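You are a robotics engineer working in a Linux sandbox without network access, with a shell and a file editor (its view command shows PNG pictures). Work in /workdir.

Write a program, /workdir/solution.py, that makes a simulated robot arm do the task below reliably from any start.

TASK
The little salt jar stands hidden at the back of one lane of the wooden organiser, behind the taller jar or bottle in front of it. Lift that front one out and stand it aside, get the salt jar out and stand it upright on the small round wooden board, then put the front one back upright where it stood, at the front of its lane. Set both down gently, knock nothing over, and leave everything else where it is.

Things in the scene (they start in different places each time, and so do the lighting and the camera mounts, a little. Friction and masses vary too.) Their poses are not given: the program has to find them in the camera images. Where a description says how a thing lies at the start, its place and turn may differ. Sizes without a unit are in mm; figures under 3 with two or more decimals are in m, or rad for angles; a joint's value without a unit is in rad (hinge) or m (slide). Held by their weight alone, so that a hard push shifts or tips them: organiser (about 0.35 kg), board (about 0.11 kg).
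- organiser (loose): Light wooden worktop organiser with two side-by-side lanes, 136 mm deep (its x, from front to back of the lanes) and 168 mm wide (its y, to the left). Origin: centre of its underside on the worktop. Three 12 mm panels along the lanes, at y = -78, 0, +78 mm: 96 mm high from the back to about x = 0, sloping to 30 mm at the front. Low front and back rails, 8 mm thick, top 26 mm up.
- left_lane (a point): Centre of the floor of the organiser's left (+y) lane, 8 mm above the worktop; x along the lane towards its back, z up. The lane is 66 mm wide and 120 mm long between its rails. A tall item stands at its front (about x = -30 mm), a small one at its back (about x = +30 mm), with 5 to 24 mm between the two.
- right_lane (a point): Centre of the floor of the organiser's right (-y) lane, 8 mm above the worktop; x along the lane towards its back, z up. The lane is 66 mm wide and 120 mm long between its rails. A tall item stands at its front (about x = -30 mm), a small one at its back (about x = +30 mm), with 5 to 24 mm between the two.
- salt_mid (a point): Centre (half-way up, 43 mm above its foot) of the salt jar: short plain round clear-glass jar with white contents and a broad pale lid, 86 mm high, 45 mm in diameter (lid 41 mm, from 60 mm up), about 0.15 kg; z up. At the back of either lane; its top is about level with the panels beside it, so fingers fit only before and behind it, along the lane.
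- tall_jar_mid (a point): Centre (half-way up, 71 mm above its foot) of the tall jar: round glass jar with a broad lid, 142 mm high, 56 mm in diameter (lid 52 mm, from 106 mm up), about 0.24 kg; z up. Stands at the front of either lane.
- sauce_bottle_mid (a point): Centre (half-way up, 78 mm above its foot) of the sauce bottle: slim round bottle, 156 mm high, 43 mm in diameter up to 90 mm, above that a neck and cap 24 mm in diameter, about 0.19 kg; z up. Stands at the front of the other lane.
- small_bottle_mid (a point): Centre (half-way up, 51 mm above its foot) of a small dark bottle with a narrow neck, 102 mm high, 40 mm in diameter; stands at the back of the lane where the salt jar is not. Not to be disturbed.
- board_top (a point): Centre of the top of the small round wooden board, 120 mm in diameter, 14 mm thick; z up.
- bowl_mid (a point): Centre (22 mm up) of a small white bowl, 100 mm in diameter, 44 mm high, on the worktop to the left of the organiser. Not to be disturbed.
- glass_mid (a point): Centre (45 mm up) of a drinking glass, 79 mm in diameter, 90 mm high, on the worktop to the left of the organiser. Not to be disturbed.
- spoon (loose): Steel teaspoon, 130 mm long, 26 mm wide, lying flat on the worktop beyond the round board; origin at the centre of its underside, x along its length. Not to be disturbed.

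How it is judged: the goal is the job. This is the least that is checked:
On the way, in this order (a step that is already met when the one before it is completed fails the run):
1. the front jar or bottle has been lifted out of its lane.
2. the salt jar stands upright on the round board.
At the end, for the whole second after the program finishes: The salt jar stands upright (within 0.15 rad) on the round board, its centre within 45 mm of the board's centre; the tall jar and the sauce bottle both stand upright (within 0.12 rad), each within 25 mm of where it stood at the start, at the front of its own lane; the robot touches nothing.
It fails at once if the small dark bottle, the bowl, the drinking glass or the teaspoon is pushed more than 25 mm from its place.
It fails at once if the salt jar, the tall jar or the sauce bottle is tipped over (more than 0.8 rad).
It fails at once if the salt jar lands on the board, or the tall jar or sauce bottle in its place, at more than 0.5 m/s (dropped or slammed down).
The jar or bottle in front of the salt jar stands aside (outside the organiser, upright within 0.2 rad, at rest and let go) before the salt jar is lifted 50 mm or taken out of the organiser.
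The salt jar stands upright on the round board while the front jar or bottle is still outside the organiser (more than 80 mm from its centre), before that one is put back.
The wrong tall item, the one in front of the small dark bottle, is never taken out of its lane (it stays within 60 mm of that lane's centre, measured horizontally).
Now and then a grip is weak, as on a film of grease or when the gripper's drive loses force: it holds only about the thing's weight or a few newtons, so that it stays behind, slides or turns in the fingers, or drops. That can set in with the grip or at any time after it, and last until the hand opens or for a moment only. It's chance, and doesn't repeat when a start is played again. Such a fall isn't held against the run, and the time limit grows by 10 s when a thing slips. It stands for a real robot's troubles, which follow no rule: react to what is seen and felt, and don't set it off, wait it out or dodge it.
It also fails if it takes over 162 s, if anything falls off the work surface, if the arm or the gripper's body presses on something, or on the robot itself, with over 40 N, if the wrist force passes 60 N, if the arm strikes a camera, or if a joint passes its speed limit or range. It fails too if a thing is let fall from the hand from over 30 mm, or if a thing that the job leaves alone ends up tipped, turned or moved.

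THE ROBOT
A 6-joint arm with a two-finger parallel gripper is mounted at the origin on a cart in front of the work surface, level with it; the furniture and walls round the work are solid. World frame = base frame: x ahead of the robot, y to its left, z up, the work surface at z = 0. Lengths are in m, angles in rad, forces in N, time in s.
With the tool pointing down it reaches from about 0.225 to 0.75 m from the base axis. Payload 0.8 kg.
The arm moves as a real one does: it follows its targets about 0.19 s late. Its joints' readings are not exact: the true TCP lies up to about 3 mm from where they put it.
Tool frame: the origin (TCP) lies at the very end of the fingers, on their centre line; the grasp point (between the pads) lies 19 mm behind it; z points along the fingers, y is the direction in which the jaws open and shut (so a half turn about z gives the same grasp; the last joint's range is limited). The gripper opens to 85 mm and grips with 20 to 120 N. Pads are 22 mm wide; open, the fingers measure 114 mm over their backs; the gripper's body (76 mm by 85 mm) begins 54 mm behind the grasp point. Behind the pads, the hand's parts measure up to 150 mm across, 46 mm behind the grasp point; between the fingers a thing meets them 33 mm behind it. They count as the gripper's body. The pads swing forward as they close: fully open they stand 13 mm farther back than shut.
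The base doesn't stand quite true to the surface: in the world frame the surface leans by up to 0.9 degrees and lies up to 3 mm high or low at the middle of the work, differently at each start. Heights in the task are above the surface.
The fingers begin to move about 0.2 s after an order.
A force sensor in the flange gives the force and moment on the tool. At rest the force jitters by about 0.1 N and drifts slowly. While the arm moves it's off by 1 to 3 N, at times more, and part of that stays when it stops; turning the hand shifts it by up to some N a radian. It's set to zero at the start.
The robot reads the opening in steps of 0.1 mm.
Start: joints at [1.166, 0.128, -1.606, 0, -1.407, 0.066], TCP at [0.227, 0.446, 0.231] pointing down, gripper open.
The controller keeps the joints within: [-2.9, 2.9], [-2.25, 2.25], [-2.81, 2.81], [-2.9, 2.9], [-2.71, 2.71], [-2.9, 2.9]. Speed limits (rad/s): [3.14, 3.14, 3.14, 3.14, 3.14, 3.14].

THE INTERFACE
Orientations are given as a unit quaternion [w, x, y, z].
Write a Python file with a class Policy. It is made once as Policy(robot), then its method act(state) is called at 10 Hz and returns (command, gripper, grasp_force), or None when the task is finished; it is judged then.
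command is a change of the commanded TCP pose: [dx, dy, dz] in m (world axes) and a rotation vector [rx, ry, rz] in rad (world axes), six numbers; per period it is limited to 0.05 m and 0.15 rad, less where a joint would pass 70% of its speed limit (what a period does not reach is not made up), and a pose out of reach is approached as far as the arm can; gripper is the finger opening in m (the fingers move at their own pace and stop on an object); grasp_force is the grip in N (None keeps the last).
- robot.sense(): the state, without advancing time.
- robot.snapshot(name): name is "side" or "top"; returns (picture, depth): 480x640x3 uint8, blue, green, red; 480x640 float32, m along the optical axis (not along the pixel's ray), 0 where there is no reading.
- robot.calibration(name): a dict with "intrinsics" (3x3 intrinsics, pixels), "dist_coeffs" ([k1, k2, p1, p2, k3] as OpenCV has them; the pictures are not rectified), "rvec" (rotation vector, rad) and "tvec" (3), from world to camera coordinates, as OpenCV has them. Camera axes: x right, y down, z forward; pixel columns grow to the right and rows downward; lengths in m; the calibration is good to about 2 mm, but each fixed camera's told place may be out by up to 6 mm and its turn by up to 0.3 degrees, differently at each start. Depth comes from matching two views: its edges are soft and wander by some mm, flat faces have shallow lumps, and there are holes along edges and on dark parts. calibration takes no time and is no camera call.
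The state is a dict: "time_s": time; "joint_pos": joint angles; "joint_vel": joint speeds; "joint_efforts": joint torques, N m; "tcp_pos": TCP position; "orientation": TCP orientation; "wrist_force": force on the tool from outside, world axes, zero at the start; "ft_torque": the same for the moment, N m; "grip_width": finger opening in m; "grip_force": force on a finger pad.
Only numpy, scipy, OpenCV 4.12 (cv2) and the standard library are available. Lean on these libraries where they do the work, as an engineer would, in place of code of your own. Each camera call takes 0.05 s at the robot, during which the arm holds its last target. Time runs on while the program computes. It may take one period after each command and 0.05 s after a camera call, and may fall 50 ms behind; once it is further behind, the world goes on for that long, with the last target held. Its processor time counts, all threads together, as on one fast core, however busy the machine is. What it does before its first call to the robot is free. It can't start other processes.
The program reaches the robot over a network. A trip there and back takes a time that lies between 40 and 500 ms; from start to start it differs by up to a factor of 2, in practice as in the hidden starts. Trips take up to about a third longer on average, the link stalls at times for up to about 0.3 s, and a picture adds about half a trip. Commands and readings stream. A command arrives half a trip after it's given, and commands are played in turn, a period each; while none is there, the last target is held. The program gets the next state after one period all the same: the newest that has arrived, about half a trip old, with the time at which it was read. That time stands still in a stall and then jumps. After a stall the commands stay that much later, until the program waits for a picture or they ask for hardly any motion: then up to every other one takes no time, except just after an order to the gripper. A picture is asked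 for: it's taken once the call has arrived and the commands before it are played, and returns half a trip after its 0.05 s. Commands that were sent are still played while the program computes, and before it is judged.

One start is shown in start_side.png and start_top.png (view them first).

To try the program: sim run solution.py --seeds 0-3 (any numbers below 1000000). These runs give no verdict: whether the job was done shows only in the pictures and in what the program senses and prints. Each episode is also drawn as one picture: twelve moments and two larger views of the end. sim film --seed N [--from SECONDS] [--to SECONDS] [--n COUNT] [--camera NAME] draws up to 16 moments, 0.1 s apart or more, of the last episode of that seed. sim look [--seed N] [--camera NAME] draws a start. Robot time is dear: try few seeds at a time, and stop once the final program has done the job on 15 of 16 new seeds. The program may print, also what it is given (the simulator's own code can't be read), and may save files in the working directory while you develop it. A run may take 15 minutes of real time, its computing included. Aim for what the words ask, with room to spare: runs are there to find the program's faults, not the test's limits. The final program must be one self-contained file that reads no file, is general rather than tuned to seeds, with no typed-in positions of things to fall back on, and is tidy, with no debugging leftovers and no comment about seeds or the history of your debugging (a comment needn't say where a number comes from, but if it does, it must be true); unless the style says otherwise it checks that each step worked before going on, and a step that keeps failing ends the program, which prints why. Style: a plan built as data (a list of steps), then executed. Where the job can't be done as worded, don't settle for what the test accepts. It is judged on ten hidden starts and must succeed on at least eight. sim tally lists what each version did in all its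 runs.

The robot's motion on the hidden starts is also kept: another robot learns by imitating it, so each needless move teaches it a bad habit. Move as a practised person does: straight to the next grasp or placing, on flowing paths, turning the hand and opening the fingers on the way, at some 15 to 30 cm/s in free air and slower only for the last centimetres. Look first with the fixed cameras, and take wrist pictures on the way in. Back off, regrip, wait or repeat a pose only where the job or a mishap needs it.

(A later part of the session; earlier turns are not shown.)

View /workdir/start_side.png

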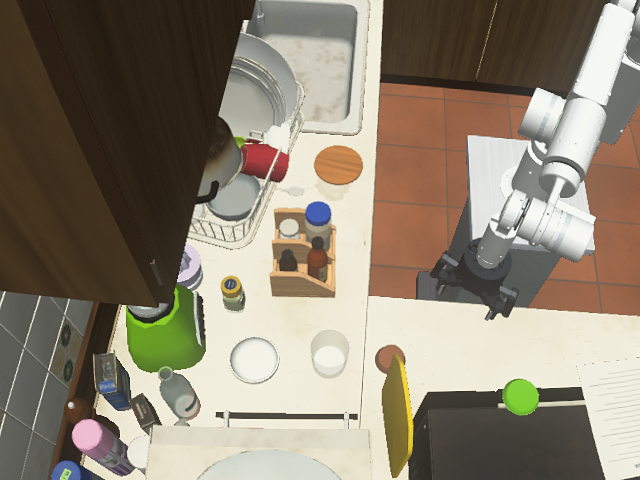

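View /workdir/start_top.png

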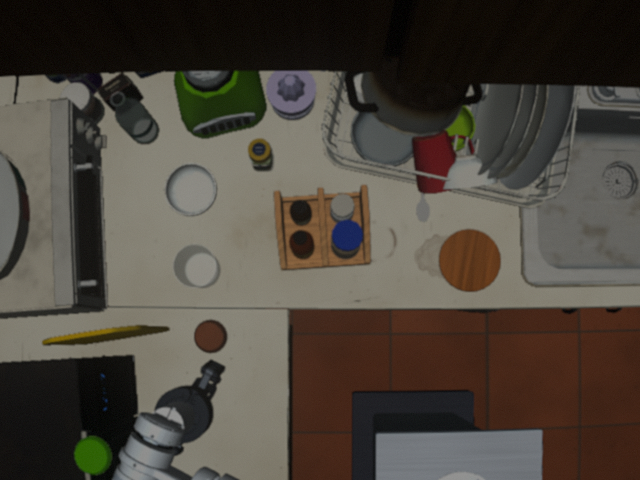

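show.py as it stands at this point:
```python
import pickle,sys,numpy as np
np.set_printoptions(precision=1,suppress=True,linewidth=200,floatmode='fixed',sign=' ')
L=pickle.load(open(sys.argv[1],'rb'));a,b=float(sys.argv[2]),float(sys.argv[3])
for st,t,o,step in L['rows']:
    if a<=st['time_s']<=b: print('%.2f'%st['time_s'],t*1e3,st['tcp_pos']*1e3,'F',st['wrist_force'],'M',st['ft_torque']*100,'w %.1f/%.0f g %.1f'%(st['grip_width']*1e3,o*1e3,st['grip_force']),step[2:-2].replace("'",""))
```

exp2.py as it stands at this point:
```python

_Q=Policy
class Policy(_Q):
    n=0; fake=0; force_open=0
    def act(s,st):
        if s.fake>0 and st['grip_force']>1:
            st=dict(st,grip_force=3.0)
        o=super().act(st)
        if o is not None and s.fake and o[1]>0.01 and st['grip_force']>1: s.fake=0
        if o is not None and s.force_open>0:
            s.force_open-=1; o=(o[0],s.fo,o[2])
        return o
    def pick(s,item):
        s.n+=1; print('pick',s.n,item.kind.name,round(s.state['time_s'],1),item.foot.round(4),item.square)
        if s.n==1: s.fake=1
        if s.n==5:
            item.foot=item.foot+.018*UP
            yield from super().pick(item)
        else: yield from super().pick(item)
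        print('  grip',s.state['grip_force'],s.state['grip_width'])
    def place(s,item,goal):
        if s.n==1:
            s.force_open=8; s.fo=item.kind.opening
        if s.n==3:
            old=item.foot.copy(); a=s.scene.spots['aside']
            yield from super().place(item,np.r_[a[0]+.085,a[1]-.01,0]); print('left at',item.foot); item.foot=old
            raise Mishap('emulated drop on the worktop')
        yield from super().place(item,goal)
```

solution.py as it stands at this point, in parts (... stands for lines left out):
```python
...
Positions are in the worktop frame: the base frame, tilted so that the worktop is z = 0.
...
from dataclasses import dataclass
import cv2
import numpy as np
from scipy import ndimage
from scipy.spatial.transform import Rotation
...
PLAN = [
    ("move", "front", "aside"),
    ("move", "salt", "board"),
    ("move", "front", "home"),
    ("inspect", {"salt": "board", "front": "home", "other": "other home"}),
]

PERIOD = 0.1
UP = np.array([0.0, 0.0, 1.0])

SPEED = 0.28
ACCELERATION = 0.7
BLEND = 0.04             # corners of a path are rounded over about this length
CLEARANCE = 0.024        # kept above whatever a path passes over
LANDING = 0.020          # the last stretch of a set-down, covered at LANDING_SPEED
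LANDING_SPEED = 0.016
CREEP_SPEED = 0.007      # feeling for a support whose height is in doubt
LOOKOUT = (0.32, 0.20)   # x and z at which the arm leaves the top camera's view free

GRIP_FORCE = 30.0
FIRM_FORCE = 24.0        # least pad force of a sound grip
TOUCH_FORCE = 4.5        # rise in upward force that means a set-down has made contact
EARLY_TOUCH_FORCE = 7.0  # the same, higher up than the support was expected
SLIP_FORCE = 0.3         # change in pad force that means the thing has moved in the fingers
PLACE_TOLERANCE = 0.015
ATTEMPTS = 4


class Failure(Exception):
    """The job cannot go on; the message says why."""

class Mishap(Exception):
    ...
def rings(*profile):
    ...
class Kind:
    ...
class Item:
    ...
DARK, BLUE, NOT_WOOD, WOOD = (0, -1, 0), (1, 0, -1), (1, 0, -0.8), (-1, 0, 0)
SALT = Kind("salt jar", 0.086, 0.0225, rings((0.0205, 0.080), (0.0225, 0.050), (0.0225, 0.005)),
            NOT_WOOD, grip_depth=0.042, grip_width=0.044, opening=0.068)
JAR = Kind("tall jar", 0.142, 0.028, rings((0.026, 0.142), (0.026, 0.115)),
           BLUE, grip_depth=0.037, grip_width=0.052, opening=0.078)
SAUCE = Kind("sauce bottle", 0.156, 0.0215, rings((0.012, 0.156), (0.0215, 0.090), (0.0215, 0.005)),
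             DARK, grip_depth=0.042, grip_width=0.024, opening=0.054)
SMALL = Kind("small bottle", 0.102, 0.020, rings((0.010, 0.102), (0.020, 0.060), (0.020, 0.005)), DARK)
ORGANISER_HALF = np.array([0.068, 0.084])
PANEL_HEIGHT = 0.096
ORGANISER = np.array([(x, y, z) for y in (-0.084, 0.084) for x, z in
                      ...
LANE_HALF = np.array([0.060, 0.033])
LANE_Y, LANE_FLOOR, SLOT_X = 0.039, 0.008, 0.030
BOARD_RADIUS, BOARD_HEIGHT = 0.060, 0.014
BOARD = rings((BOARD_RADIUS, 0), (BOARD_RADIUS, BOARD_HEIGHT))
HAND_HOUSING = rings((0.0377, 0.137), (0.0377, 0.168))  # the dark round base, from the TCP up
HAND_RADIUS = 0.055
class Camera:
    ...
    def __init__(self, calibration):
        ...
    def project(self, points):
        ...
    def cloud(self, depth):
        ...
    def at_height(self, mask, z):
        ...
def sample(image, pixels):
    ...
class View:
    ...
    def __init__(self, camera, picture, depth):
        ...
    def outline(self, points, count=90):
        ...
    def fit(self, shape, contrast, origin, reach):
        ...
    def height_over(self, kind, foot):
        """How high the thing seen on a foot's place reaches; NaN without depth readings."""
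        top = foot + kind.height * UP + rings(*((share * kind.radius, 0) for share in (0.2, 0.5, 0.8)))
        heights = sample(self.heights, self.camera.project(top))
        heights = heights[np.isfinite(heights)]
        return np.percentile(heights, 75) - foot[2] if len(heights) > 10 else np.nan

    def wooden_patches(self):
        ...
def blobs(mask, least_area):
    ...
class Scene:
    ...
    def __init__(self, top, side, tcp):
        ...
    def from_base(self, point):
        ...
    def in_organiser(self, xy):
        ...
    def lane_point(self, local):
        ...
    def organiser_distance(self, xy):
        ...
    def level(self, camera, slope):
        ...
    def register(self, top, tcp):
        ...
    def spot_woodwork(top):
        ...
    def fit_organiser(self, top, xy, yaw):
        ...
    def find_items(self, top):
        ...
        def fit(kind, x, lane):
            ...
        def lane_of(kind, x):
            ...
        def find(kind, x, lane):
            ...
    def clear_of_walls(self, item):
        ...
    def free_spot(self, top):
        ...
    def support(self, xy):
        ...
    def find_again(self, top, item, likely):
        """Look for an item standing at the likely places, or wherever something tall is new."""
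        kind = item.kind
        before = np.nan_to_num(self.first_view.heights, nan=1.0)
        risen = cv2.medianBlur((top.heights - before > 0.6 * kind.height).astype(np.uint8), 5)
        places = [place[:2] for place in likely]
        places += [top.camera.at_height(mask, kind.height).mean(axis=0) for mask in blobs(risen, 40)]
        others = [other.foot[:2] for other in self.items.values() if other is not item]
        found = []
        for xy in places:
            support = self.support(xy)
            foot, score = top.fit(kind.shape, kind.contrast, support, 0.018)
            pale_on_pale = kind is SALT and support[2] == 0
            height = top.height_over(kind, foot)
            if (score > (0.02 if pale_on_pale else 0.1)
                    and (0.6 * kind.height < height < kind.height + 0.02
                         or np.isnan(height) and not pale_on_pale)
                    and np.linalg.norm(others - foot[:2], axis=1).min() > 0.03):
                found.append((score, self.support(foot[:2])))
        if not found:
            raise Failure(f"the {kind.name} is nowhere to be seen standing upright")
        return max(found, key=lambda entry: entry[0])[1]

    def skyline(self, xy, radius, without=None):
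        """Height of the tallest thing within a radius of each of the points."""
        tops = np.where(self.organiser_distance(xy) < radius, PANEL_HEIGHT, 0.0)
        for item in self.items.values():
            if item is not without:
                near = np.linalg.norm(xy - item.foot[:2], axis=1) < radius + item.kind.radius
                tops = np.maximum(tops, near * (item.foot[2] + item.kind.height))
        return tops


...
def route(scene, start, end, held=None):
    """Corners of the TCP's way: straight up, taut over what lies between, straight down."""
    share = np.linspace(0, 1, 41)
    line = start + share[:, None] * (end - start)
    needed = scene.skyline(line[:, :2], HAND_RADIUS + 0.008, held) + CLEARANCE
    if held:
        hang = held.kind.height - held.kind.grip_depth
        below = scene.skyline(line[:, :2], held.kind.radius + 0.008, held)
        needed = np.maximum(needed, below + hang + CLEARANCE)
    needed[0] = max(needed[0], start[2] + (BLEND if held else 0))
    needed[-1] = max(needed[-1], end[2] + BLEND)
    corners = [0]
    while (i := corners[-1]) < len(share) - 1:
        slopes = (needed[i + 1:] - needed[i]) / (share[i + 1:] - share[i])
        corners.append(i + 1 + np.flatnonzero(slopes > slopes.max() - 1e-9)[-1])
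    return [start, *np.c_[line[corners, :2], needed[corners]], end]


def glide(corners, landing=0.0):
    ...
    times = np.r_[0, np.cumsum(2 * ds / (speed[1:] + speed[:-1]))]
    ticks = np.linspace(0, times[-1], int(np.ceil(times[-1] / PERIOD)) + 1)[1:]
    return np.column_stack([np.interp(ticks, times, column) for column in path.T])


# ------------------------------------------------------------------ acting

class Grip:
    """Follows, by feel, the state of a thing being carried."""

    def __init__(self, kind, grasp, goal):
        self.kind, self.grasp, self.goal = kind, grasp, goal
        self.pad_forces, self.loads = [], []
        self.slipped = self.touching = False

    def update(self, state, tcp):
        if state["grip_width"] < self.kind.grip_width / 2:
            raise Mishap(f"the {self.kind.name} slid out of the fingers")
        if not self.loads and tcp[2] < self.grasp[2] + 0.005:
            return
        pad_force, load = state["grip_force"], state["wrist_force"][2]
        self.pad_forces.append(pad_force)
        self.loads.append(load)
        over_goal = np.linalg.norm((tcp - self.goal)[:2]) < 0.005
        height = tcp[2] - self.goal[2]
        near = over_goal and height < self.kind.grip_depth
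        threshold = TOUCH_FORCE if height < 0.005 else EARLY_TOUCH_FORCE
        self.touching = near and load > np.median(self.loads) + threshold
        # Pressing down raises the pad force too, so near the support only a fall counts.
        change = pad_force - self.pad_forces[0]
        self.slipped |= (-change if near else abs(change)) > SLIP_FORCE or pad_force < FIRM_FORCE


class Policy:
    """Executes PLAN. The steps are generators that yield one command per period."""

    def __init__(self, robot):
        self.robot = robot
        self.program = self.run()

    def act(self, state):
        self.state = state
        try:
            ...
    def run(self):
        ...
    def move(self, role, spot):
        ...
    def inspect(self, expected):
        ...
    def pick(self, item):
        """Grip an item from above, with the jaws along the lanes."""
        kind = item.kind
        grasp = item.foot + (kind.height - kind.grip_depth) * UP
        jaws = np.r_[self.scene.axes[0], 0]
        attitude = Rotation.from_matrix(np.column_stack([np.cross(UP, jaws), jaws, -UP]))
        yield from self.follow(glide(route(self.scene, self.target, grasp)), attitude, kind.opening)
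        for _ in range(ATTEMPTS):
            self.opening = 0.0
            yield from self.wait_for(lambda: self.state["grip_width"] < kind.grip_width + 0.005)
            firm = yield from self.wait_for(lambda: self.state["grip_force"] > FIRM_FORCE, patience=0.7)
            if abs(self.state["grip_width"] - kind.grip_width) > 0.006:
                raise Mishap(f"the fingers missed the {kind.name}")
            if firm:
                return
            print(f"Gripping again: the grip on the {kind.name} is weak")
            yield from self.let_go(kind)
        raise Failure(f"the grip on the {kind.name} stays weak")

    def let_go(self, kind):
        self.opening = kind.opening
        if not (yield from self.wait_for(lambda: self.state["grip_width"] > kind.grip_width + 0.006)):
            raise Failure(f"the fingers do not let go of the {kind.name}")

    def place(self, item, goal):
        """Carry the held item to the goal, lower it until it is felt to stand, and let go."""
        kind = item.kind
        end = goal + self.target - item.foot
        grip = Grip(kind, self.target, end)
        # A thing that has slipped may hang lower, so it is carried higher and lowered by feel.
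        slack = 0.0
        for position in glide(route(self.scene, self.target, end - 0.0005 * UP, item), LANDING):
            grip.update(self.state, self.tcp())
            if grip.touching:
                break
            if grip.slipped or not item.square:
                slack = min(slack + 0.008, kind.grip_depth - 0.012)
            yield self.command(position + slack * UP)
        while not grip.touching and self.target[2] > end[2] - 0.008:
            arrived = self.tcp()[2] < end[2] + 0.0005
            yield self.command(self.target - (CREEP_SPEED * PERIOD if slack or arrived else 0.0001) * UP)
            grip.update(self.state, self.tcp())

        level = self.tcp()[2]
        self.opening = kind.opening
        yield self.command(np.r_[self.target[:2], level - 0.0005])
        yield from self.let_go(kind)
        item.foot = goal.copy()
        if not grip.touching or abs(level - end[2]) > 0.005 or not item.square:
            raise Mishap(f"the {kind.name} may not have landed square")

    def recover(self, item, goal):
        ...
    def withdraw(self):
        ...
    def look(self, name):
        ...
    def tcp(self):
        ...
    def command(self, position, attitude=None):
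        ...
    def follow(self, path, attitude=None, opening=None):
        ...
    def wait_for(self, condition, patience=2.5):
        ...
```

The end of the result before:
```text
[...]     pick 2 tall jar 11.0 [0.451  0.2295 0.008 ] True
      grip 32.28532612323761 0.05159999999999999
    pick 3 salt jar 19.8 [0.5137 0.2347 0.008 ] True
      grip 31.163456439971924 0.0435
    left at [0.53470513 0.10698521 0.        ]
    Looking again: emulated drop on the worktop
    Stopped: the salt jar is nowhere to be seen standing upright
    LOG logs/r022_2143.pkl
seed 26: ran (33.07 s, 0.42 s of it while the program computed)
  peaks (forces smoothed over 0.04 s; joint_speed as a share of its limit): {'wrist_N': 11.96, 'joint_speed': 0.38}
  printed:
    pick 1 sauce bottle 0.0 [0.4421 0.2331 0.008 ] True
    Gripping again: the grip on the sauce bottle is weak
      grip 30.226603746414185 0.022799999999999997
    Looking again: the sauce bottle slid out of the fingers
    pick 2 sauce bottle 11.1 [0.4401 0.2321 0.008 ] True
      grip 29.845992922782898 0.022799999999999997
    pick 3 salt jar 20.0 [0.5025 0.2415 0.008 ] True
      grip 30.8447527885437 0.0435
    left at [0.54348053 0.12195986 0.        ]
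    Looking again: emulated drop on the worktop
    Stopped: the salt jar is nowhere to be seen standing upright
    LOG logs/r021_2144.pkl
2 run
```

```bash
cd /workdir; cat > t6.py <<'E'
from solution import *
import pickle,glob,sys
out=[]
for f,xy in(('logs/r022_2143.pkl',[.5347,.107]),('logs/r021_2144.pkl',[.5435,.122])):
    d=pickle.load(open(f,'rb'));V=[View(Camera(d[n+'_cal']),*d[n][0]) for n in('top','side')];s=Scene(*V,d['st']['tcp_pos'])
    e=View(V[0].camera,*d['top'][-1])
    before = np.nan_to_num(V[0].heights, nan=1.0)
    risen = cv2.medianBlur((e.heights - before > 0.6 * .086).astype(np.uint8), 5)
    print([(e.camera.at_height(m,.086).mean(0)-xy,m.sum()) for m in blobs(risen,40)])
    for c in(NOT_WOOD,(1,0,-1),DARK,(0,-.5,-.5)):
        p,sc=e.fit(SALT.shape,c,np.r_[xy,0],.018);print(c,((p[:2]-xy)*1e3).round(1),sc,e.height_over(SALT,p))
    h=cv2.applyColorMap(np.clip(np.nan_to_num(e.heights)/.2*255,0,255).astype('u1'),cv2.COLORMAP_TURBO)
    out.append(np.hstack([x[150:320,280:480] for x in(d['top'][-1][0],h)]))
cv2.imwrite('pics/z.png',cv2.resize(np.vstack(out),None,fx=4,fy=4))
E
python3 t6.py
```

View /workdir/pics/z.png

```text
[(array([-0.00126608,  0.00445909]), np.int64(462)), (array([-0.0968124,  0.0098606]), np.int64(739)), (array([-0.14438364, -0.02224113]), np.int64(44)), (array([-0.2525536 , -0.00173062]), np.int64(4518)), (array([-0.31664103, -0.05687903]), np.int64(48)), (array([-0.35173334, -0.05380865]), np.int64(320)), (array([-0.41778642, -0.08741054]), np.int64(2340))]
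(1, 0, -0.8) [ 13.2 -10.5] 0.008074068 0.08727046911064672
(1, 0, -1) [1.8 0. ] 0.01866393 0.08781888463653471
(0, -1, 0) [ 1.2 -0.6] 0.25089952 0.08773992601840655
(0, -0.5, -0.5) [ 1.2 -0.6] 0.2545489 0.08773992601840655
[(array([ 0.20564072, -0.33528795]), np.int64(44)), (array([-0.00867947,  0.0024903 ]), np.int64(395)), (array([-0.09126344,  0.01131074]), np.int64(381)), (array([-0.15009337, -0.01153489]), np.int64(43)), (array([-0.27349841, -0.0033335 ]), np.int64(5168)), (array([-0.29280556, -0.04977816]), np.int64(155)), (array([-0.35109827, -0.09441946]), np.int64(55)), (array([-0.42489702, -0.07874538]), np.int64(1776))]
(1, 0, -0.8) [ 4.8 -4.5] 0.007088353 0.08388214388178544
(1, 0, -1) [-0.3 -1.5] 0.024968363 0.08851245846234633
(0, -1, 0) [-0.6 -1.2] 0.22132796 0.08840403169049145
(0, -0.5, -0.5) [-0.6 -1.2] 0.2263432 0.08840403169049145
```

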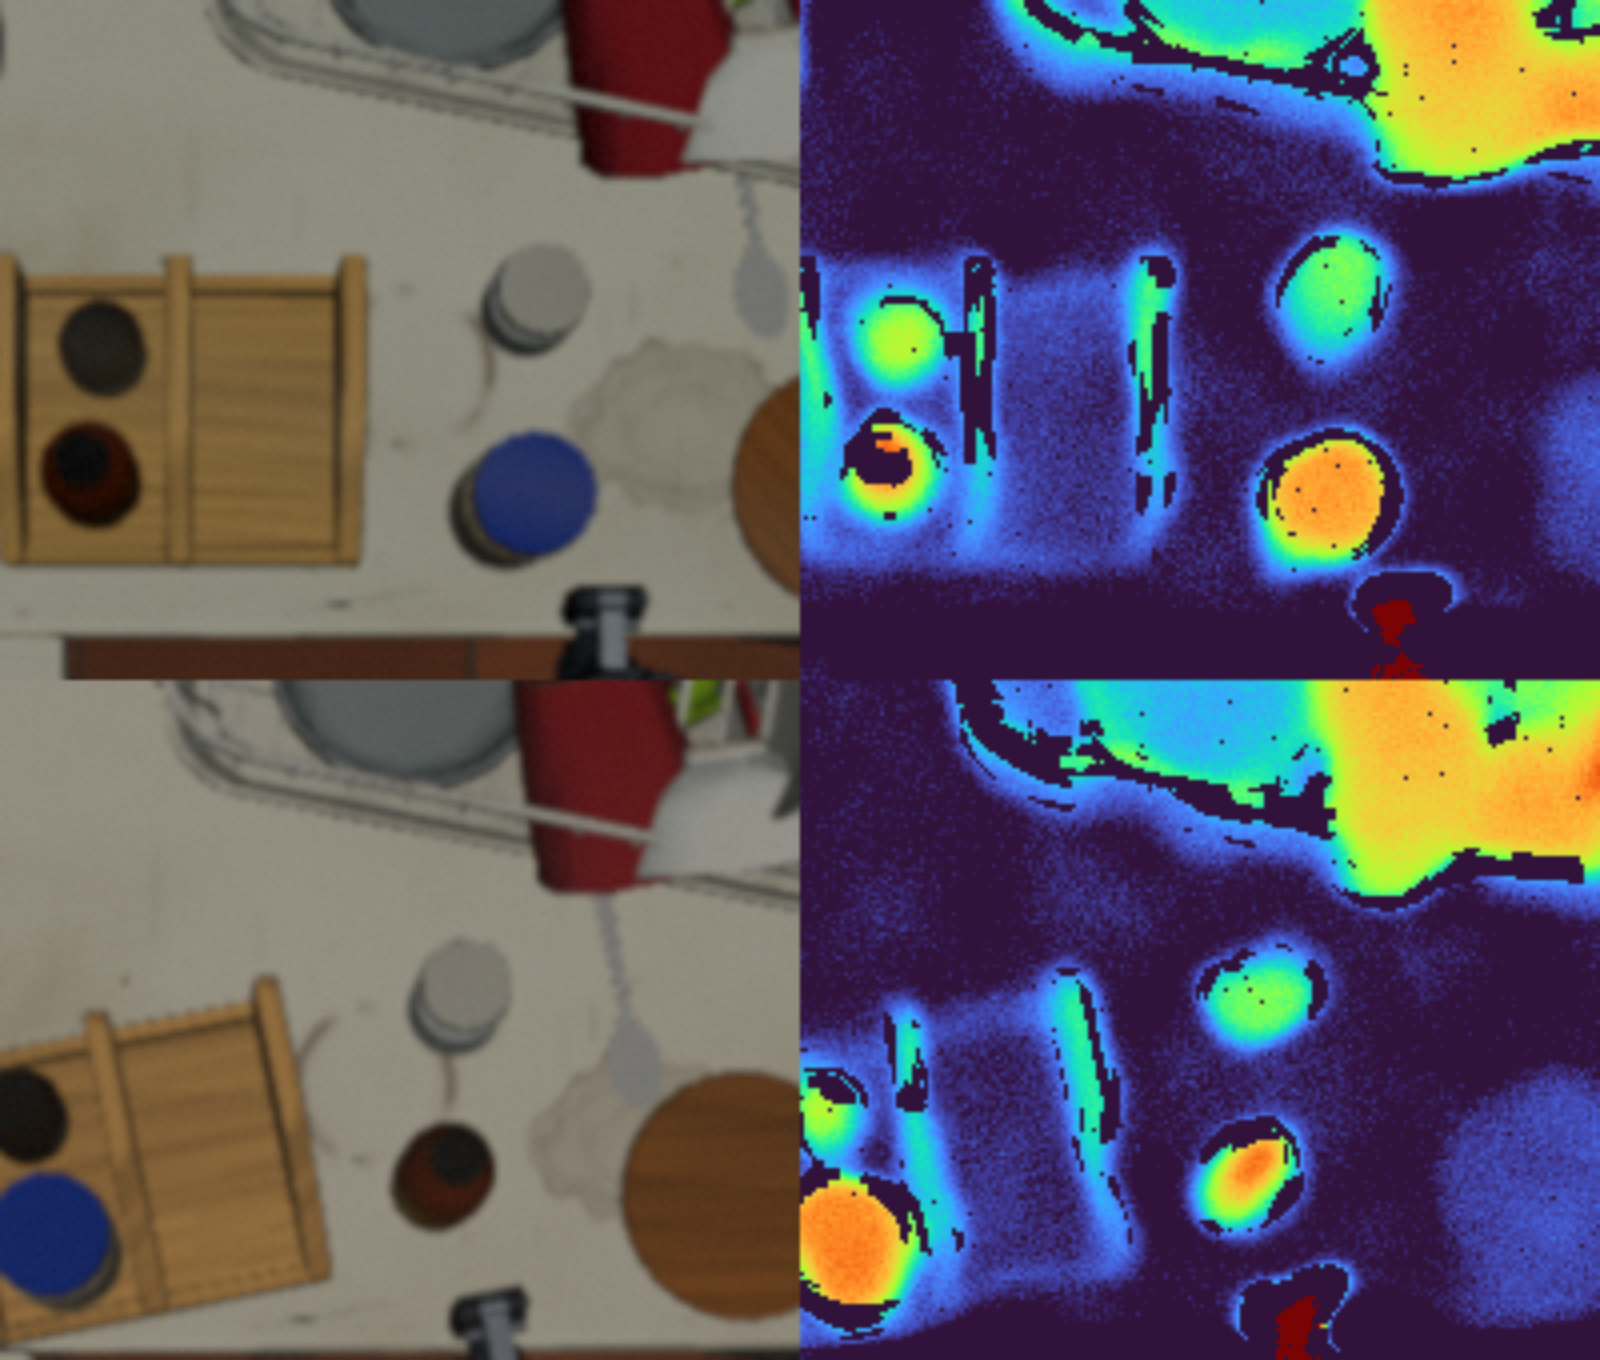

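```bash
cd /workdir; python3 - <<'E'
s=open('solution.py').read()
def rep(a,b):
    global s
    assert s.count(a)==1,a
    s=s.replace(a,b)
rep("CLEARANCE = 0.024        # kept above whatever a path passes over","CLEARANCE = 0.032        # of a path's corners, above whatever it passes over")
rep("held.kind.radius + 0.008, held","held.kind.radius + 0.012, held")
rep("NaN without depth readings","NaN if depth is mostly missing")
rep("if len(heights) > 10 else","if len(heights) > 0.4 * len(top) else")
a=s.index("        risen = cv2.medianBlur");b=s.index("        if not found:")
s=s[:a]+'''        risen = (top.heights - before > 0.6 * kind.height) & (top.heights < kind.height + 0.04)
        places = [place[:2] for place in likely]
        places += [top.camera.at_height(mask, kind.height).mean(axis=0)
                   for mask in blobs(cv2.medianBlur(risen.astype(np.uint8), 5), 80)]
        others = [other.foot[:2] for other in self.items.values() if other is not item]
        found = []
        for xy in places:
            support = self.support(xy)
            contrast = DARK if kind is SALT and support[2] == 0 else kind.contrast
            foot, score = top.fit(kind.shape, contrast, support, 0.018)
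            height = top.height_over(kind, foot)
            upright = score > 0.2 if np.isnan(height) else 0.65 * kind.height < height < kind.height + 0.02
            apart = np.linalg.norm(others - foot[:2], axis=1).min() > 0.03
            if score > 0.08 and upright and apart and foot[0] > LOOKOUT[0] + HAND_RADIUS:
                found.append((score, self.support(foot[:2])))
'''+s[b:]
rep('''    def skyline(''','''    def jaw_direction(self, item):
        """Along the lanes, unless the item has come down where the fingers need another way in."""
        if self.organiser_distance(item.foot[:2]) == 0:
            return np.r_[self.axes[0], 0]
        tips = item.foot[2] + item.kind.height - item.kind.grip_depth
        for yaw in self.yaw + np.radians([0, 20, -20, 40, -40]):
            jaws = np.array([np.cos(yaw), np.sin(yaw), 0])
            fingers = item.foot[:2] + np.outer([-0.045, 0.045], jaws[:2])
            if self.skyline(fingers, 0.022, item).max() < tips:
                return jaws
        raise Failure(f"there is no room for the fingers round the {item.kind.name}")

    def skyline(''')
rep("jaws = np.r_[self.scene.axes[0], 0]","jaws = self.scene.jaw_direction(item)")
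rep('"""Grip an item from above, with the jaws along the lanes."""','"""Grip an item from above, and grip it afresh if the grip feels weak."""')
rep("    def let_go(self, kind):\n",'    def let_go(self, kind):\n        """Open the fingers and wait until they are off the item."""\n')
open('solution.py','w').write(s)
E
sed -i 's/if s.n==1: s.fake=1/pass/; s/if s.n==1:$/if False:/; s/s.n==3/s.n==2/; s/s.n==5/s.n==4/; s/a\[0\]+.085,a\[1\]-.01/a[0]+.085,a[1]-.025/' exp2.py
cat solution.py exp2.py devtail.py > dev.py; sim run dev.py --seeds 24,26 | grep -v drawn
```

```text
seed 24: ran (42.15 s, 0.33 s of it while the program computed)
  peaks (forces smoothed over 0.04 s; joint_speed as a share of its limit): {'wrist_N': 49.87, 'joint_speed': 0.32}
  printed:
    pick 1 tall jar 0.0 [0.4519 0.2307 0.008 ] True
      grip 32.24737286567688 0.05159999999999999
    pick 2 salt jar 10.1 [0.5137 0.2347 0.008 ] True
      grip 31.017086505889893 0.0435
    left at [0.54193771 0.09565757 0.        ]
    Looking again: emulated drop on the worktop
    pick 3 salt jar 20.6 [0.5434 0.0954 0.    ] True
      grip 31.334611773490906 0.0435
    pick 4 tall jar 30.0 [0.4569 0.1207 0.    ] True
      grip 31.967713236808777 0.051149999999999994
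    Looking again: the tall jar may not have landed square
    Done: the salt jar stands on the board and the tall items stand in their lanes.
    LOG logs/r023_2225.pkl
seed 26: ran (43.2 s, 0.34 s of it while the program computed)
  peaks (forces smoothed over 0.04 s; joint_speed as a share of its limit): {'wrist_N': 51.06, 'joint_speed': 0.39}
  printed:
    pick 1 sauce bottle 0.0 [0.4421 0.2331 0.008 ] True
      grip 29.860492050647736 0.022799999999999997
    pick 2 salt jar 9.9 [0.5025 0.2415 0.008 ] True
      grip 30.90303897857666 0.0435
    left at [0.52850035 0.10350147 0.        ]
    Looking again: emulated drop on the worktop
    pick 3 salt jar 21.9 [0.5251 0.1022 0.    ] True
      grip 30.147359669208527 0.0435
    pick 4 sauce bottle 31.1 [0.4435 0.1285 0.    ] True
      grip 29.98692512512207 0.0225
    Looking again: the sauce bottle may not have landed square
    Done: the salt jar stands on the board and the tall items stand in their lanes.
    LOG logs/r024_2224.pkl
2 run
```

```bash
cd /workdir; python3 - <<'E'
import pickle,glob,numpy as np
for f in sorted(glob.glob('/workdir/logs/*.pkl'))[6:]:
    R=pickle.load(open(f,'rb'))['rows'];o=[];seg=[]
    for st,t,op,step in R:
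        if st['grip_force']>24: seg.append((st['tcp_pos'][2],st['grip_width']*1e3,st['grip_force']))
        elif seg:
            a=np.array(seg);seg=[];m=(a[:,0]>a[-1,0]+.003)&(np.maximum.accumulate(a[:,0])>a[0,0]+.005)
            if m.any(): o.append('%.2f %.2f|%.2f..%.2f g%.2f'%(a[0,1],a[2,1],a[m,1].min(),a[m,1].max(),np.ptp(a[m,2])))
    print(o)
E
```

```text
['51.75 51.75|51.75..51.75 g0.05', '43.65 43.65|43.65..43.65 g0.00', '51.75 51.75|51.75..51.75 g0.02']
['51.75 51.75|51.75..51.75 g0.03', '43.65 43.65|43.65..43.65 g0.01', '51.75 51.75|51.75..51.75 g0.01']
['51.60 51.60|51.60..51.60 g0.02', '43.50 43.50|43.50..43.50 g0.01', '51.60 51.60|51.60..51.60 g0.01']
['22.80 22.80|22.80..22.80 g0.02', '43.65 43.65|43.65..43.65 g0.02', '22.95 22.80|22.80..22.80 g0.02']
['22.80 22.80|22.80..22.80 g0.01', '43.35 43.35|43.35..43.35 g0.02', '22.80 22.80|22.80..22.80 g0.00']
['22.95 22.80|22.80..22.80 g0.01', '43.65 43.65|43.65..43.65 g0.01', '22.80 22.80|22.80..22.80 g0.02']
['22.80 22.80|22.80..22.80 g0.01', '43.80 43.80|43.80..43.80 g0.01', '22.80 22.80|22.80..22.80 g0.01']
['22.80 22.80|22.80..22.80 g0.01', '43.50 43.50|43.50..43.50 g0.02', '22.80 22.80|22.80..22.80 g0.01']
['22.80 22.80|22.80..22.80 g0.02', '43.80 43.80|43.80..43.80 g0.01', '22.80 22.80|22.80..22.80 g0.01']
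['22.80 22.80|22.80..22.80 g0.01', '43.50 43.50|43.50..43.50 g0.02', '22.80 22.80|22.80..22.80 g0.01']
['22.80 22.80|22.80..22.80 g0.01', '43.65 43.65|43.65..43.65 g0.00', '22.80 22.80|22.80..22.80 g0.01']
['51.60 51.60|51.60..51.60 g0.07', '43.50 43.50|43.50..43.50 g0.01', '51.60 51.60|51.60..51.60 g0.03']
['22.80 22.80|22.80..22.80 g0.00', '43.80 43.80|43.80..43.80 g0.00', '22.80 22.80|22.80..22.80 g0.01']
['51.75 51.75|51.75..51.75 g0.04', '43.65 43.65|43.65..43.65 g0.00', '51.75 51.75|51.75..51.75 g0.01']
['22.80 22.80|22.80..22.80 g0.00', '43.50 43.50|43.50..43.50 g0.02', '22.80 22.80|22.80..22.80 g0.01']
['22.80 22.80|22.80..22.80 g0.02', '43.50 43.50|43.50..43.50 g0.02']
['51.60 51.60|51.60..51.60 g0.14', '43.50 43.50|43.50..43.50 g0.15']
['51.60 51.60|51.60..51.60 g0.07', '43.50 43.50|43.50..43.50 g0.04', '43.50 43.50|43.50..43.50 g0.02', '51.15 51.15|51.00..51.00 g0.03']
['22.80 22.80|22.80..22.80 g0.00', '43.50 43.50|43.50..43.50 g8.30', '43.50 43.50|43.50..43.50 g0.02', '22.50 22.50|22.35..22.35 g0.01']
```

```bash
cd /workdir; python3 show.py logs/r024_2224.pkl 12.3 20 | cut -c1-150
```

```text
12.31 [ 502.5  241.5   52.0] [ 503.7  241.0   81.5] F [-0.0  0.6 -0.7] M [ 2.8 -0.9  3.6] w 68.0/0 g 0.0 
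12.41 [ 502.5  241.5   52.0] [ 503.5  241.4   70.8] F [ 0.2  0.6 -1.2] M [ 2.1  0.4  1.6] w 68.0/0 g 0.0 
12.51 [ 502.5  241.5   52.0] [ 503.2  241.7   63.6] F [ 0.6  0.1 -0.0] M [ 0.7 -0.4  1.2] w 68.0/0 g 0.0 
12.61 [ 502.5  241.5   52.0] [ 503.1  241.9   58.6] F [ 0.1  0.3  0.5] M [-0.7 -1.1  1.4] w 68.0/0 g 0.0 
12.72 [ 502.5  241.5   52.0] [ 503.0  241.9   55.1] F [-0.3  0.6  0.6] M [-0.5 -0.9  3.3] w 68.0/0 g 0.0 
12.82 [ 502.5  241.5   52.0] [ 502.9  242.0   53.5] F [-0.3  0.7 -0.0] M [ 1.0 -0.3  0.9] w 67.5/0 g 0.0 
12.97 [ 502.5  241.5   52.0] [ 502.8  242.0   52.6] F [-1.8  0.0  3.1] M [-9.2 63.0  0.2] w 45.0/0 g 1.9 
13.06 [ 502.5  241.5   55.7] [ 503.1  242.2   52.9] F [-0.9 -0.6  6.1] M [-10.6  26.2   0.2] w 43.5/0 g 30.9 
13.13 [ 502.5  241.5   61.1] [ 503.1  242.1   52.9] F [-0.9 -0.8  6.1] M [-11.5  25.6  -0.7] w 43.5/0 g 30.9 
13.23 [ 502.5  241.5   69.1] [ 503.1  242.2   52.8] F [-0.3  0.4  2.2] M [ 0.6  7.7  0.4] w 43.5/0 g 31.1 
13.38 [ 502.5  241.5   81.1] [ 503.1  242.2   52.8] F [-0.7  0.2  3.2] M [ 0.2  9.2 -0.5] w 43.5/0 g 31.1 
13.45 [ 502.5  241.5   98.7] [ 503.1  242.2   52.7] F [-0.7  0.0  2.9] M [ 0.4  8.6 -0.3] w 43.5/0 g 31.3 
13.55 [ 502.5  241.5  123.2] [ 503.1  242.1   52.6] F [ 0.2  0.5  3.3] M [ 2.5 -0.0  0.9] w 43.5/0 g 31.6 
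13.68 [ 502.6  240.8  148.6] [ 503.1  242.2   52.4] F [ 0.4  0.6  2.8] M [ 5.3 -6.2  1.7] w 43.5/0 g 31.8 
13.78 [ 504.0  233.3  166.2] [ 503.0  242.1   52.4] F [ 1.0  0.9  1.5] M [ 10.4 -14.6   1.8] w 43.5/0 g 31.7 
13.85 [ 507.0  217.5  177.1] [ 502.1  241.6   52.8] F [ 0.1  0.4 -2.0] M [ 3.3  0.2  1.9] w 43.5/0 g 31.4 
13.95 [ 511.6  193.0  183.0] [ 500.8  240.9   55.7] F [-0.1  0.5 -2.5] M [ 1.1  2.5  2.1] w 43.5/0 g 31.4 
14.04 [ 516.7  166.0  186.8] [ 501.3  241.2   62.2] F [-0.1  1.0 -2.6] M [ 1.9  0.5  0.9] w 43.5/0 g 31.4 
14.14 [ 521.4  141.4  187.8] [ 502.2  241.7   71.8] F [ 0.3  0.6 -1.8] M [ 1.6 -1.1  4.2] w 43.5/0 g 31.4 
14.23 [ 524.7  123.7  182.1] [ 502.5  241.9   81.3] F [ 0.4  1.6 -2.7] M [ 4.3  1.7  3.0] w 43.5/0 g 31.4 
14.32 [ 526.6  113.5  168.5] [ 502.4  241.8   93.6] F [ 0.5  1.1 -2.4] M [ 3.4  2.2  3.3] w 43.5/0 g 31.4 
14.42 [ 527.3  109.7  146.0] [ 502.7  242.0  113.7] F [ 0.5 -0.4 -0.9] M [ 2.2  0.4  1.2] w 43.5/0 g 31.4 
14.58 [ 527.8  107.1  119.5] [ 504.0  238.6  149.4] F [-0.3  1.7 -1.9] M [ 9.9  3.3  1.3] w 43.5/0 g 31.4 
14.67 [ 528.2  105.2   98.9] [ 505.6  230.8  162.9] F [-1.5  1.5 -1.8] M [ 12.3   4.4   1.0] w 43.5/0 g 31.4 
14.77 [ 528.3  104.4   84.9] [ 508.8  214.1  174.0] F [-0.1  1.5 -1.3] M [ 5.7  5.2  1.4] w 43.5/0 g 31.4 
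14.86 [ 528.4  104.0   76.0] [ 513.3  194.1  181.4] F [ 0.1 -0.1 -1.6] M [ 5.5  1.3  2.8] w 43.5/0 g 31.4 
14.96 [ 528.4  103.8   70.2] [ 518.1  170.0  185.9] F [ 0.7 -0.4 -1.6] M [-0.5  0.7  2.8] w 43.5/0 g 31.4 
15.07 [ 528.5  103.7   66.5] [ 522.4  144.5  185.4] F [-0.1 -0.6 -1.6] M [-3.6  3.4 -0.7] w 43.5/0 g 31.4 
15.18 [ 528.5  103.6   64.2] [ 525.6  128.4  178.6] F [-0.1  0.8 -0.6] M [-3.2  2.2  2.8] w 43.5/0 g 31.4 
15.27 [ 528.5  103.6   62.5] [ 527.3  119.2  165.7] F [-0.3 -0.0 -3.0] M [-2.2 -0.5  1.2] w 43.5/0 g 31.4 
15.37 [ 528.5  103.6   60.9] [ 527.5  113.6  149.7] F [-0.3  0.4 -0.9] M [-0.0  1.9  1.3] w 43.5/0 g 31.4 
15.45 [ 528.5  103.6   59.3] [ 528.3  110.8  133.9] F [ 0.6  0.8 -0.2] M [ 0.1 -1.9  0.7] w 43.5/0 g 31.4 
15.55 [ 528.5  103.5   57.7] [ 528.3  108.3  113.9] F [ 0.3  0.2 -0.9] M [ 0.1 -0.3  2.6] w 43.5/0 g 31.4 
15.62 [ 528.5  103.5   56.2] [ 528.2  106.9  100.9] F [ 0.5  0.7 -1.6] M [ 1.9  0.8  2.9] w 43.5/0 g 31.4 
15.72 [ 528.5  103.5   54.6] [ 528.2  105.7   87.6] F [ 0.2  0.0 -1.3] M [-1.4 -1.1  1.6] w 43.5/0 g 31.4 
15.84 [ 528.5  103.5   53.0] [ 528.5  105.0   77.3] F [ 0.2  0.9 -1.8] M [ 1.0 -0.5  4.0] w 43.5/0 g 31.4 
15.94 [ 528.5  103.5   51.4] [ 528.7  104.7   71.7] F [-0.5  1.0 -2.4] M [ 4.5  3.1 -0.4] w 43.5/0 g 31.4 
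16.07 [ 528.5  103.5   49.8] [ 528.8  104.4   66.9] F [-0.0  1.1 -1.9] M [ 2.4  0.7  3.2] w 43.5/0 g 31.4 
16.18 [ 528.5  103.5   48.2] [ 528.8  104.3   64.5] F [ 0.1  0.5 -1.9] M [ 0.9 -0.1  1.8] w 43.5/0 g 31.4 
16.27 [ 528.5  103.5   46.7] [ 528.8  104.2   62.5] F [ 0.5 -0.1 -1.2] M [ 0.2 -1.0  1.2] w 43.5/0 g 31.4 
16.38 [ 528.5  103.5   45.1] [ 528.8  104.1   60.8] F [ 0.6  0.9 -1.7] M [ 2.8  1.6  3.9] w 43.5/0 g 31.4 
16.45 [ 528.5  103.5   43.5] [ 528.8  104.1   59.6] F [ 0.6  1.0 -1.8] M [ 1.8 -0.0  5.8] w 43.5/0 g 31.4 
16.54 [ 528.5  103.5   43.4] [ 528.8  104.0   58.0] F [-0.2  0.6 -1.6] M [ 1.6  1.1  1.7] w 43.5/0 g 31.4 
16.58 [ 528.5  103.5   43.3] [ 528.8  104.0   57.3] F [-0.4  0.7 -1.3] M [ 1.2  0.4  1.8] w 43.5/0 g 31.4 
16.68 [ 528.5  103.5   43.2] [ 528.8  104.0   55.7] F [-0.6  1.5 -1.4] M [ 3.2  1.4  2.3] w 43.5/0 g 31.4 
16.85 [ 528.5  103.5   43.1] [ 528.7  104.0   53.1] F [-0.4  1.1 -2.1] M [ 2.7  1.9  1.6] w 43.5/0 g 31.4 
16.95 [ 528.5  103.5   43.0] [ 528.7  104.0   51.5] F [-0.9  0.4 -1.2] M [ 1.7  1.5 -0.4] w 43.5/0 g 31.4 
16.96 [ 528.5  103.5   42.9] [ 528.7  104.0   51.3] F [-0.7  0.5 -1.5] M [ 1.9  0.6 -0.3] w 43.5/0 g 31.4 
17.05 [ 528.5  103.5   42.8] [ 528.7  104.0   49.9] F [ 0.2  0.4 -0.6] M [-0.8 -1.9  1.0] w 43.5/0 g 31.4 
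17.15 [ 528.5  103.5   42.7] [ 528.7  103.9   48.3] F [ 0.3  0.5 -1.2] M [ 0.2 -0.7  0.9] w 43.5/0 g 31.4 
17.32 [ 528.5  103.5   42.6] [ 528.7  103.9   45.5] F [-0.0  0.6 -2.2] M [ 2.8  2.6  0.9] w 43.5/0 g 31.4 
17.48 [ 528.5  103.5   42.5] [ 529.0  103.9   44.9] F [-0.9  0.1  2.7] M [-1.7 23.0  0.9] w 43.5/0 g 32.1 
17.57 [ 528.5  103.5   42.4] [ 529.2  104.0   44.6] F [-1.0  0.8  2.5] M [-0.7 23.7  1.4] w 43.5/0 g 32.5 
17.68 [ 528.5  103.5   41.7] [ 529.2  104.0   44.3] F [-1.1  0.7  2.6] M [  0.9  20.5   1.5] w 43.5/0 g 33.1 
17.75 [ 528.5  103.5   41.0] [ 529.2  104.0   44.1] F [-1.1  0.2  2.9] M [  0.6  15.0   1.2] w 43.5/0 g 33.6 
17.85 [ 528.5  103.5   40.3] [ 529.2  104.0   43.8] F [-0.3  0.5  2.5] M [ 2.7  8.7  1.4] w 43.5/0 g 34.0 
17.93 [ 528.5  103.5   39.6] [ 529.2  104.0   43.7] F [-0.2  0.7  2.8] M [ 3.2  3.3  2.1] w 43.5/0 g 34.2 
18.01 [ 528.5  103.5   38.9] [ 529.2  104.0   43.6] F [ 0.4  0.6  2.5] M [ 4.9 -0.2  2.2] w 43.5/0 g 34.3 
18.11 [ 528.5  103.5   38.2] [ 529.2  104.0   43.5] F [ 0.9  1.0  2.8] M [ 5.5 -6.5  3.1] w 43.5/0 g 34.5 
18.28 [ 528.5  103.5   37.5] [ 529.2  104.0   43.2] F [ 1.1  0.7  2.9] M [  7.5 -17.3   2.6] w 43.5/0 g 34.9 
18.38 [ 528.5  103.5   36.8] [ 529.2  104.0   43.1] F [ 1.1  1.3  3.0] M [  8.8 -20.7   2.6] w 43.5/0 g 35.2 
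18.48 [ 528.5  103.5   36.1] [ 529.1  103.9   42.6] F [ 1.3  0.8  3.1] M [  7.8 -19.3   1.6] w 43.5/0 g 36.0 
18.57 [ 528.5  103.5   35.4] [ 529.0  103.9   42.0] F [ 1.4  0.5  3.1] M [  8.5 -19.1   2.2] w 43.5/0 g 37.0 
18.67 [ 528.5  103.5   40.8] [ 528.9  103.9   41.3] F [ 1.3  0.7  3.4] M [  7.6 -20.4   1.1] w 43.5/68 g 38.1 
18.72 [ 528.5  103.5   40.8] [ 528.9  103.9   41.0] F [ 1.3  0.8  3.5] M [  8.1 -21.8   1.6] w 43.5/68 g 38.6 
18.81 [ 528.5  103.5   40.8] [ 528.9  103.9   40.4] F [ 1.9  1.3  4.4] M [  6.2 -22.6   4.2] w 43.5/68 g 39.7 
18.93 [ 528.5  103.5   40.8] [ 528.9  103.8   39.5] F [ 1.5  1.2  5.0] M [  5.8 -23.7   2.4] w 43.5/68 g 41.1 
19.03 [ 528.5  103.5   40.8] [ 528.9  103.8   38.8] F [ 1.7  1.2  4.5] M [  7.8 -22.0   3.2] w 43.5/68 g 42.3 
19.15 [ 528.5  103.5   40.8] [ 528.9  103.8   38.0] F [ 1.4  1.2  4.5] M [  6.9 -20.9   2.3] w 43.5/68 g 43.6 
19.25 [ 528.5  103.5   40.8] [ 528.8  103.8   37.3] F [ 1.2  1.0  4.9] M [  5.7 -20.8   3.1] w 43.5/68 g 44.7 
19.36 [ 528.5  103.5   40.8] [ 528.8  103.8   36.8] F [ 0.8  1.3  4.4] M [  6.4 -22.8   1.2] w 43.5/68 g 45.5 
19.46 [ 528.5  103.5   40.8] [ 527.9  103.7   36.9] F [-0.6  0.6 -1.9] M [ 3.9 -2.8 -0.3] w 43.5/68 g 44.9 
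19.52 [ 528.5  103.5   40.8] [ 526.9  103.5   37.2] F [-0.5  0.6 -0.1] M [ 2.0  2.5  0.3] w 49.4/68 g 0.0 
19.62 [ 528.5  103.5   44.4] [ 526.9  103.6   38.4] F [ 0.5  0.4 -0.1] M [ 1.4 -0.8  2.1] w 63.9/68 g 0.0 
19.73 [ 528.5  103.5   49.7] [ 527.3  103.7   39.6] F [-0.3  0.5 -0.6] M [ 2.8 -0.1  0.6] w 68.0/68 g 0.0 
19.82 [ 528.5  103.5   57.5] [ 527.9  103.8   40.3] F [-0.1  0.0 -0.7] M [ 1.8  1.1 -0.5] w 68.0/68 g 0.0 
19.94 [ 528.5  103.5   69.2] [ 528.3  103.9   40.8] F [ 0.2  0.3 -0.6] M [ 2.3  0.8 -0.3] w 68.0/68 g 0.0
```

```bash
cd /workdir; python3 - <<'E'
s=open('solution.py').read()
def rep(a,b):
    global s
    assert s.count(a)==1,a
    s=s.replace(a,b)
a=s.index("class Grip:");b=s.index("class Policy:")
s=s[:a]+'''class Grip:
    """Follows by feel whether a carried thing has slipped, dropped or met its support."""

    def __init__(self, kind, width, start, end):
        self.kind, self.width, self.start, self.end = kind, width, start, end
        self.pad_force = None
        self.loads = []
        self.slipped = self.touching = False

    def update(self, state, tcp):
        if state["grip_width"] < self.width / 2:
            raise Mishap(f"the {self.kind.name} slid out of the fingers")
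        if self.pad_force is None:
            if tcp[2] < self.start[2] + 0.005:
                return
            self.pad_force = state["grip_force"]
        self.loads.append(state["wrist_force"][2])
        push = self.loads[-1] - np.median(self.loads)
        squeeze = state["grip_force"] - self.pad_force
        height = tcp[2] - self.end[2]
        near = np.linalg.norm((tcp - self.end)[:2]) < 0.005 and height < self.kind.grip_depth
        if near and height < 0.005:
            self.touching = push > TOUCH_FORCE or squeeze > TOUCH_SQUEEZE
        else:
            self.touching = near and push > EARLY_TOUCH_FORCE
            self.slipped |= (abs(squeeze) > SLIP_SQUEEZE or state["grip_force"] < FIRM_FORCE
                             or state["grip_width"] < self.width - SLIP_WIDTH)


'''+s[b:]
rep("Grip(kind, self.target, end)",'Grip(kind, self.state["grip_width"], self.target, end)')
rep("SLIP_FORCE = 0.3         # change in pad force that means the thing has moved in the fingers\n",
"""TOUCH_SQUEEZE = 1.0      # rise in pad force as the support pushes the thing up in the fingers
SLIP_SQUEEZE = 0.3       # change in pad force in mid-air that means the thing has slipped
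SLIP_WIDTH = 0.00025     # the fingers close by about this much as it slides towards their tips
""")
open('solution.py','w').write(s)
E
sim run solution.py --seeds 200-207 | grep -v drawn
```

```text
seed 200: ran (30.99 s, 0.17 s of it while the program computed)
  peaks (forces smoothed over 0.04 s; joint_speed as a share of its limit): {'wrist_N': 15.49, 'joint_speed': 0.32}
  printed:
    Done: the salt jar stands on the board and the tall items stand in their lanes.
seed 201: ran (29.96 s, 0.18 s of it while the program computed)
  peaks (forces smoothed over 0.04 s; joint_speed as a share of its limit): {'wrist_N': 13.7, 'joint_speed': 0.33}
  printed:
    Done: the salt jar stands on the board and the tall items stand in their lanes.
seed 202: ran (30.97 s, 0.23 s of it while the program computed)
  peaks (forces smoothed over 0.04 s; joint_speed as a share of its limit): {'wrist_N': 15.46, 'joint_speed': 0.33}
  printed:
    Done: the salt jar stands on the board and the tall items stand in their lanes.
seed 203: ran (30.75 s, 0.18 s of it while the program computed)
  peaks (forces smoothed over 0.04 s; joint_speed as a share of its limit): {'wrist_N': 13.56, 'joint_speed': 0.29}
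  printed:
    Done: the salt jar stands on the board and the tall items stand in their lanes.
seed 204: ran (31.58 s, 0.17 s of it while the program computed)
  peaks (forces smoothed over 0.04 s; joint_speed as a share of its limit): {'wrist_N': 13.38, 'joint_speed': 0.28}
  printed:
    Done: the salt jar stands on the board and the tall items stand in their lanes.
seed 205: ran (29.87 s, 0.17 s of it while the program computed)
  peaks (forces smoothed over 0.04 s; joint_speed as a share of its limit): {'wrist_N': 17.65, 'joint_speed': 0.28}
  printed:
    Done: the salt jar stands on the board and the tall items stand in their lanes.
seed 206: ran (29.42 s, 0.18 s of it while the program computed)
  peaks (forces smoothed over 0.04 s; joint_speed as a share of its limit): {'wrist_N': 9.54, 'joint_speed': 0.32}
  printed:
    Done: the salt jar stands on the board and the tall items stand in their lanes.
seed 207: ran (31.73 s, 0.18 s of it while the program computed)
  peaks (forces smoothed over 0.04 s; joint_speed as a share of its limit): {'wrist_N': 12.47, 'joint_speed': 0.35}
  printed:
    Done: the salt jar stands on the board and the tall items stand in their lanes.
8 run
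```

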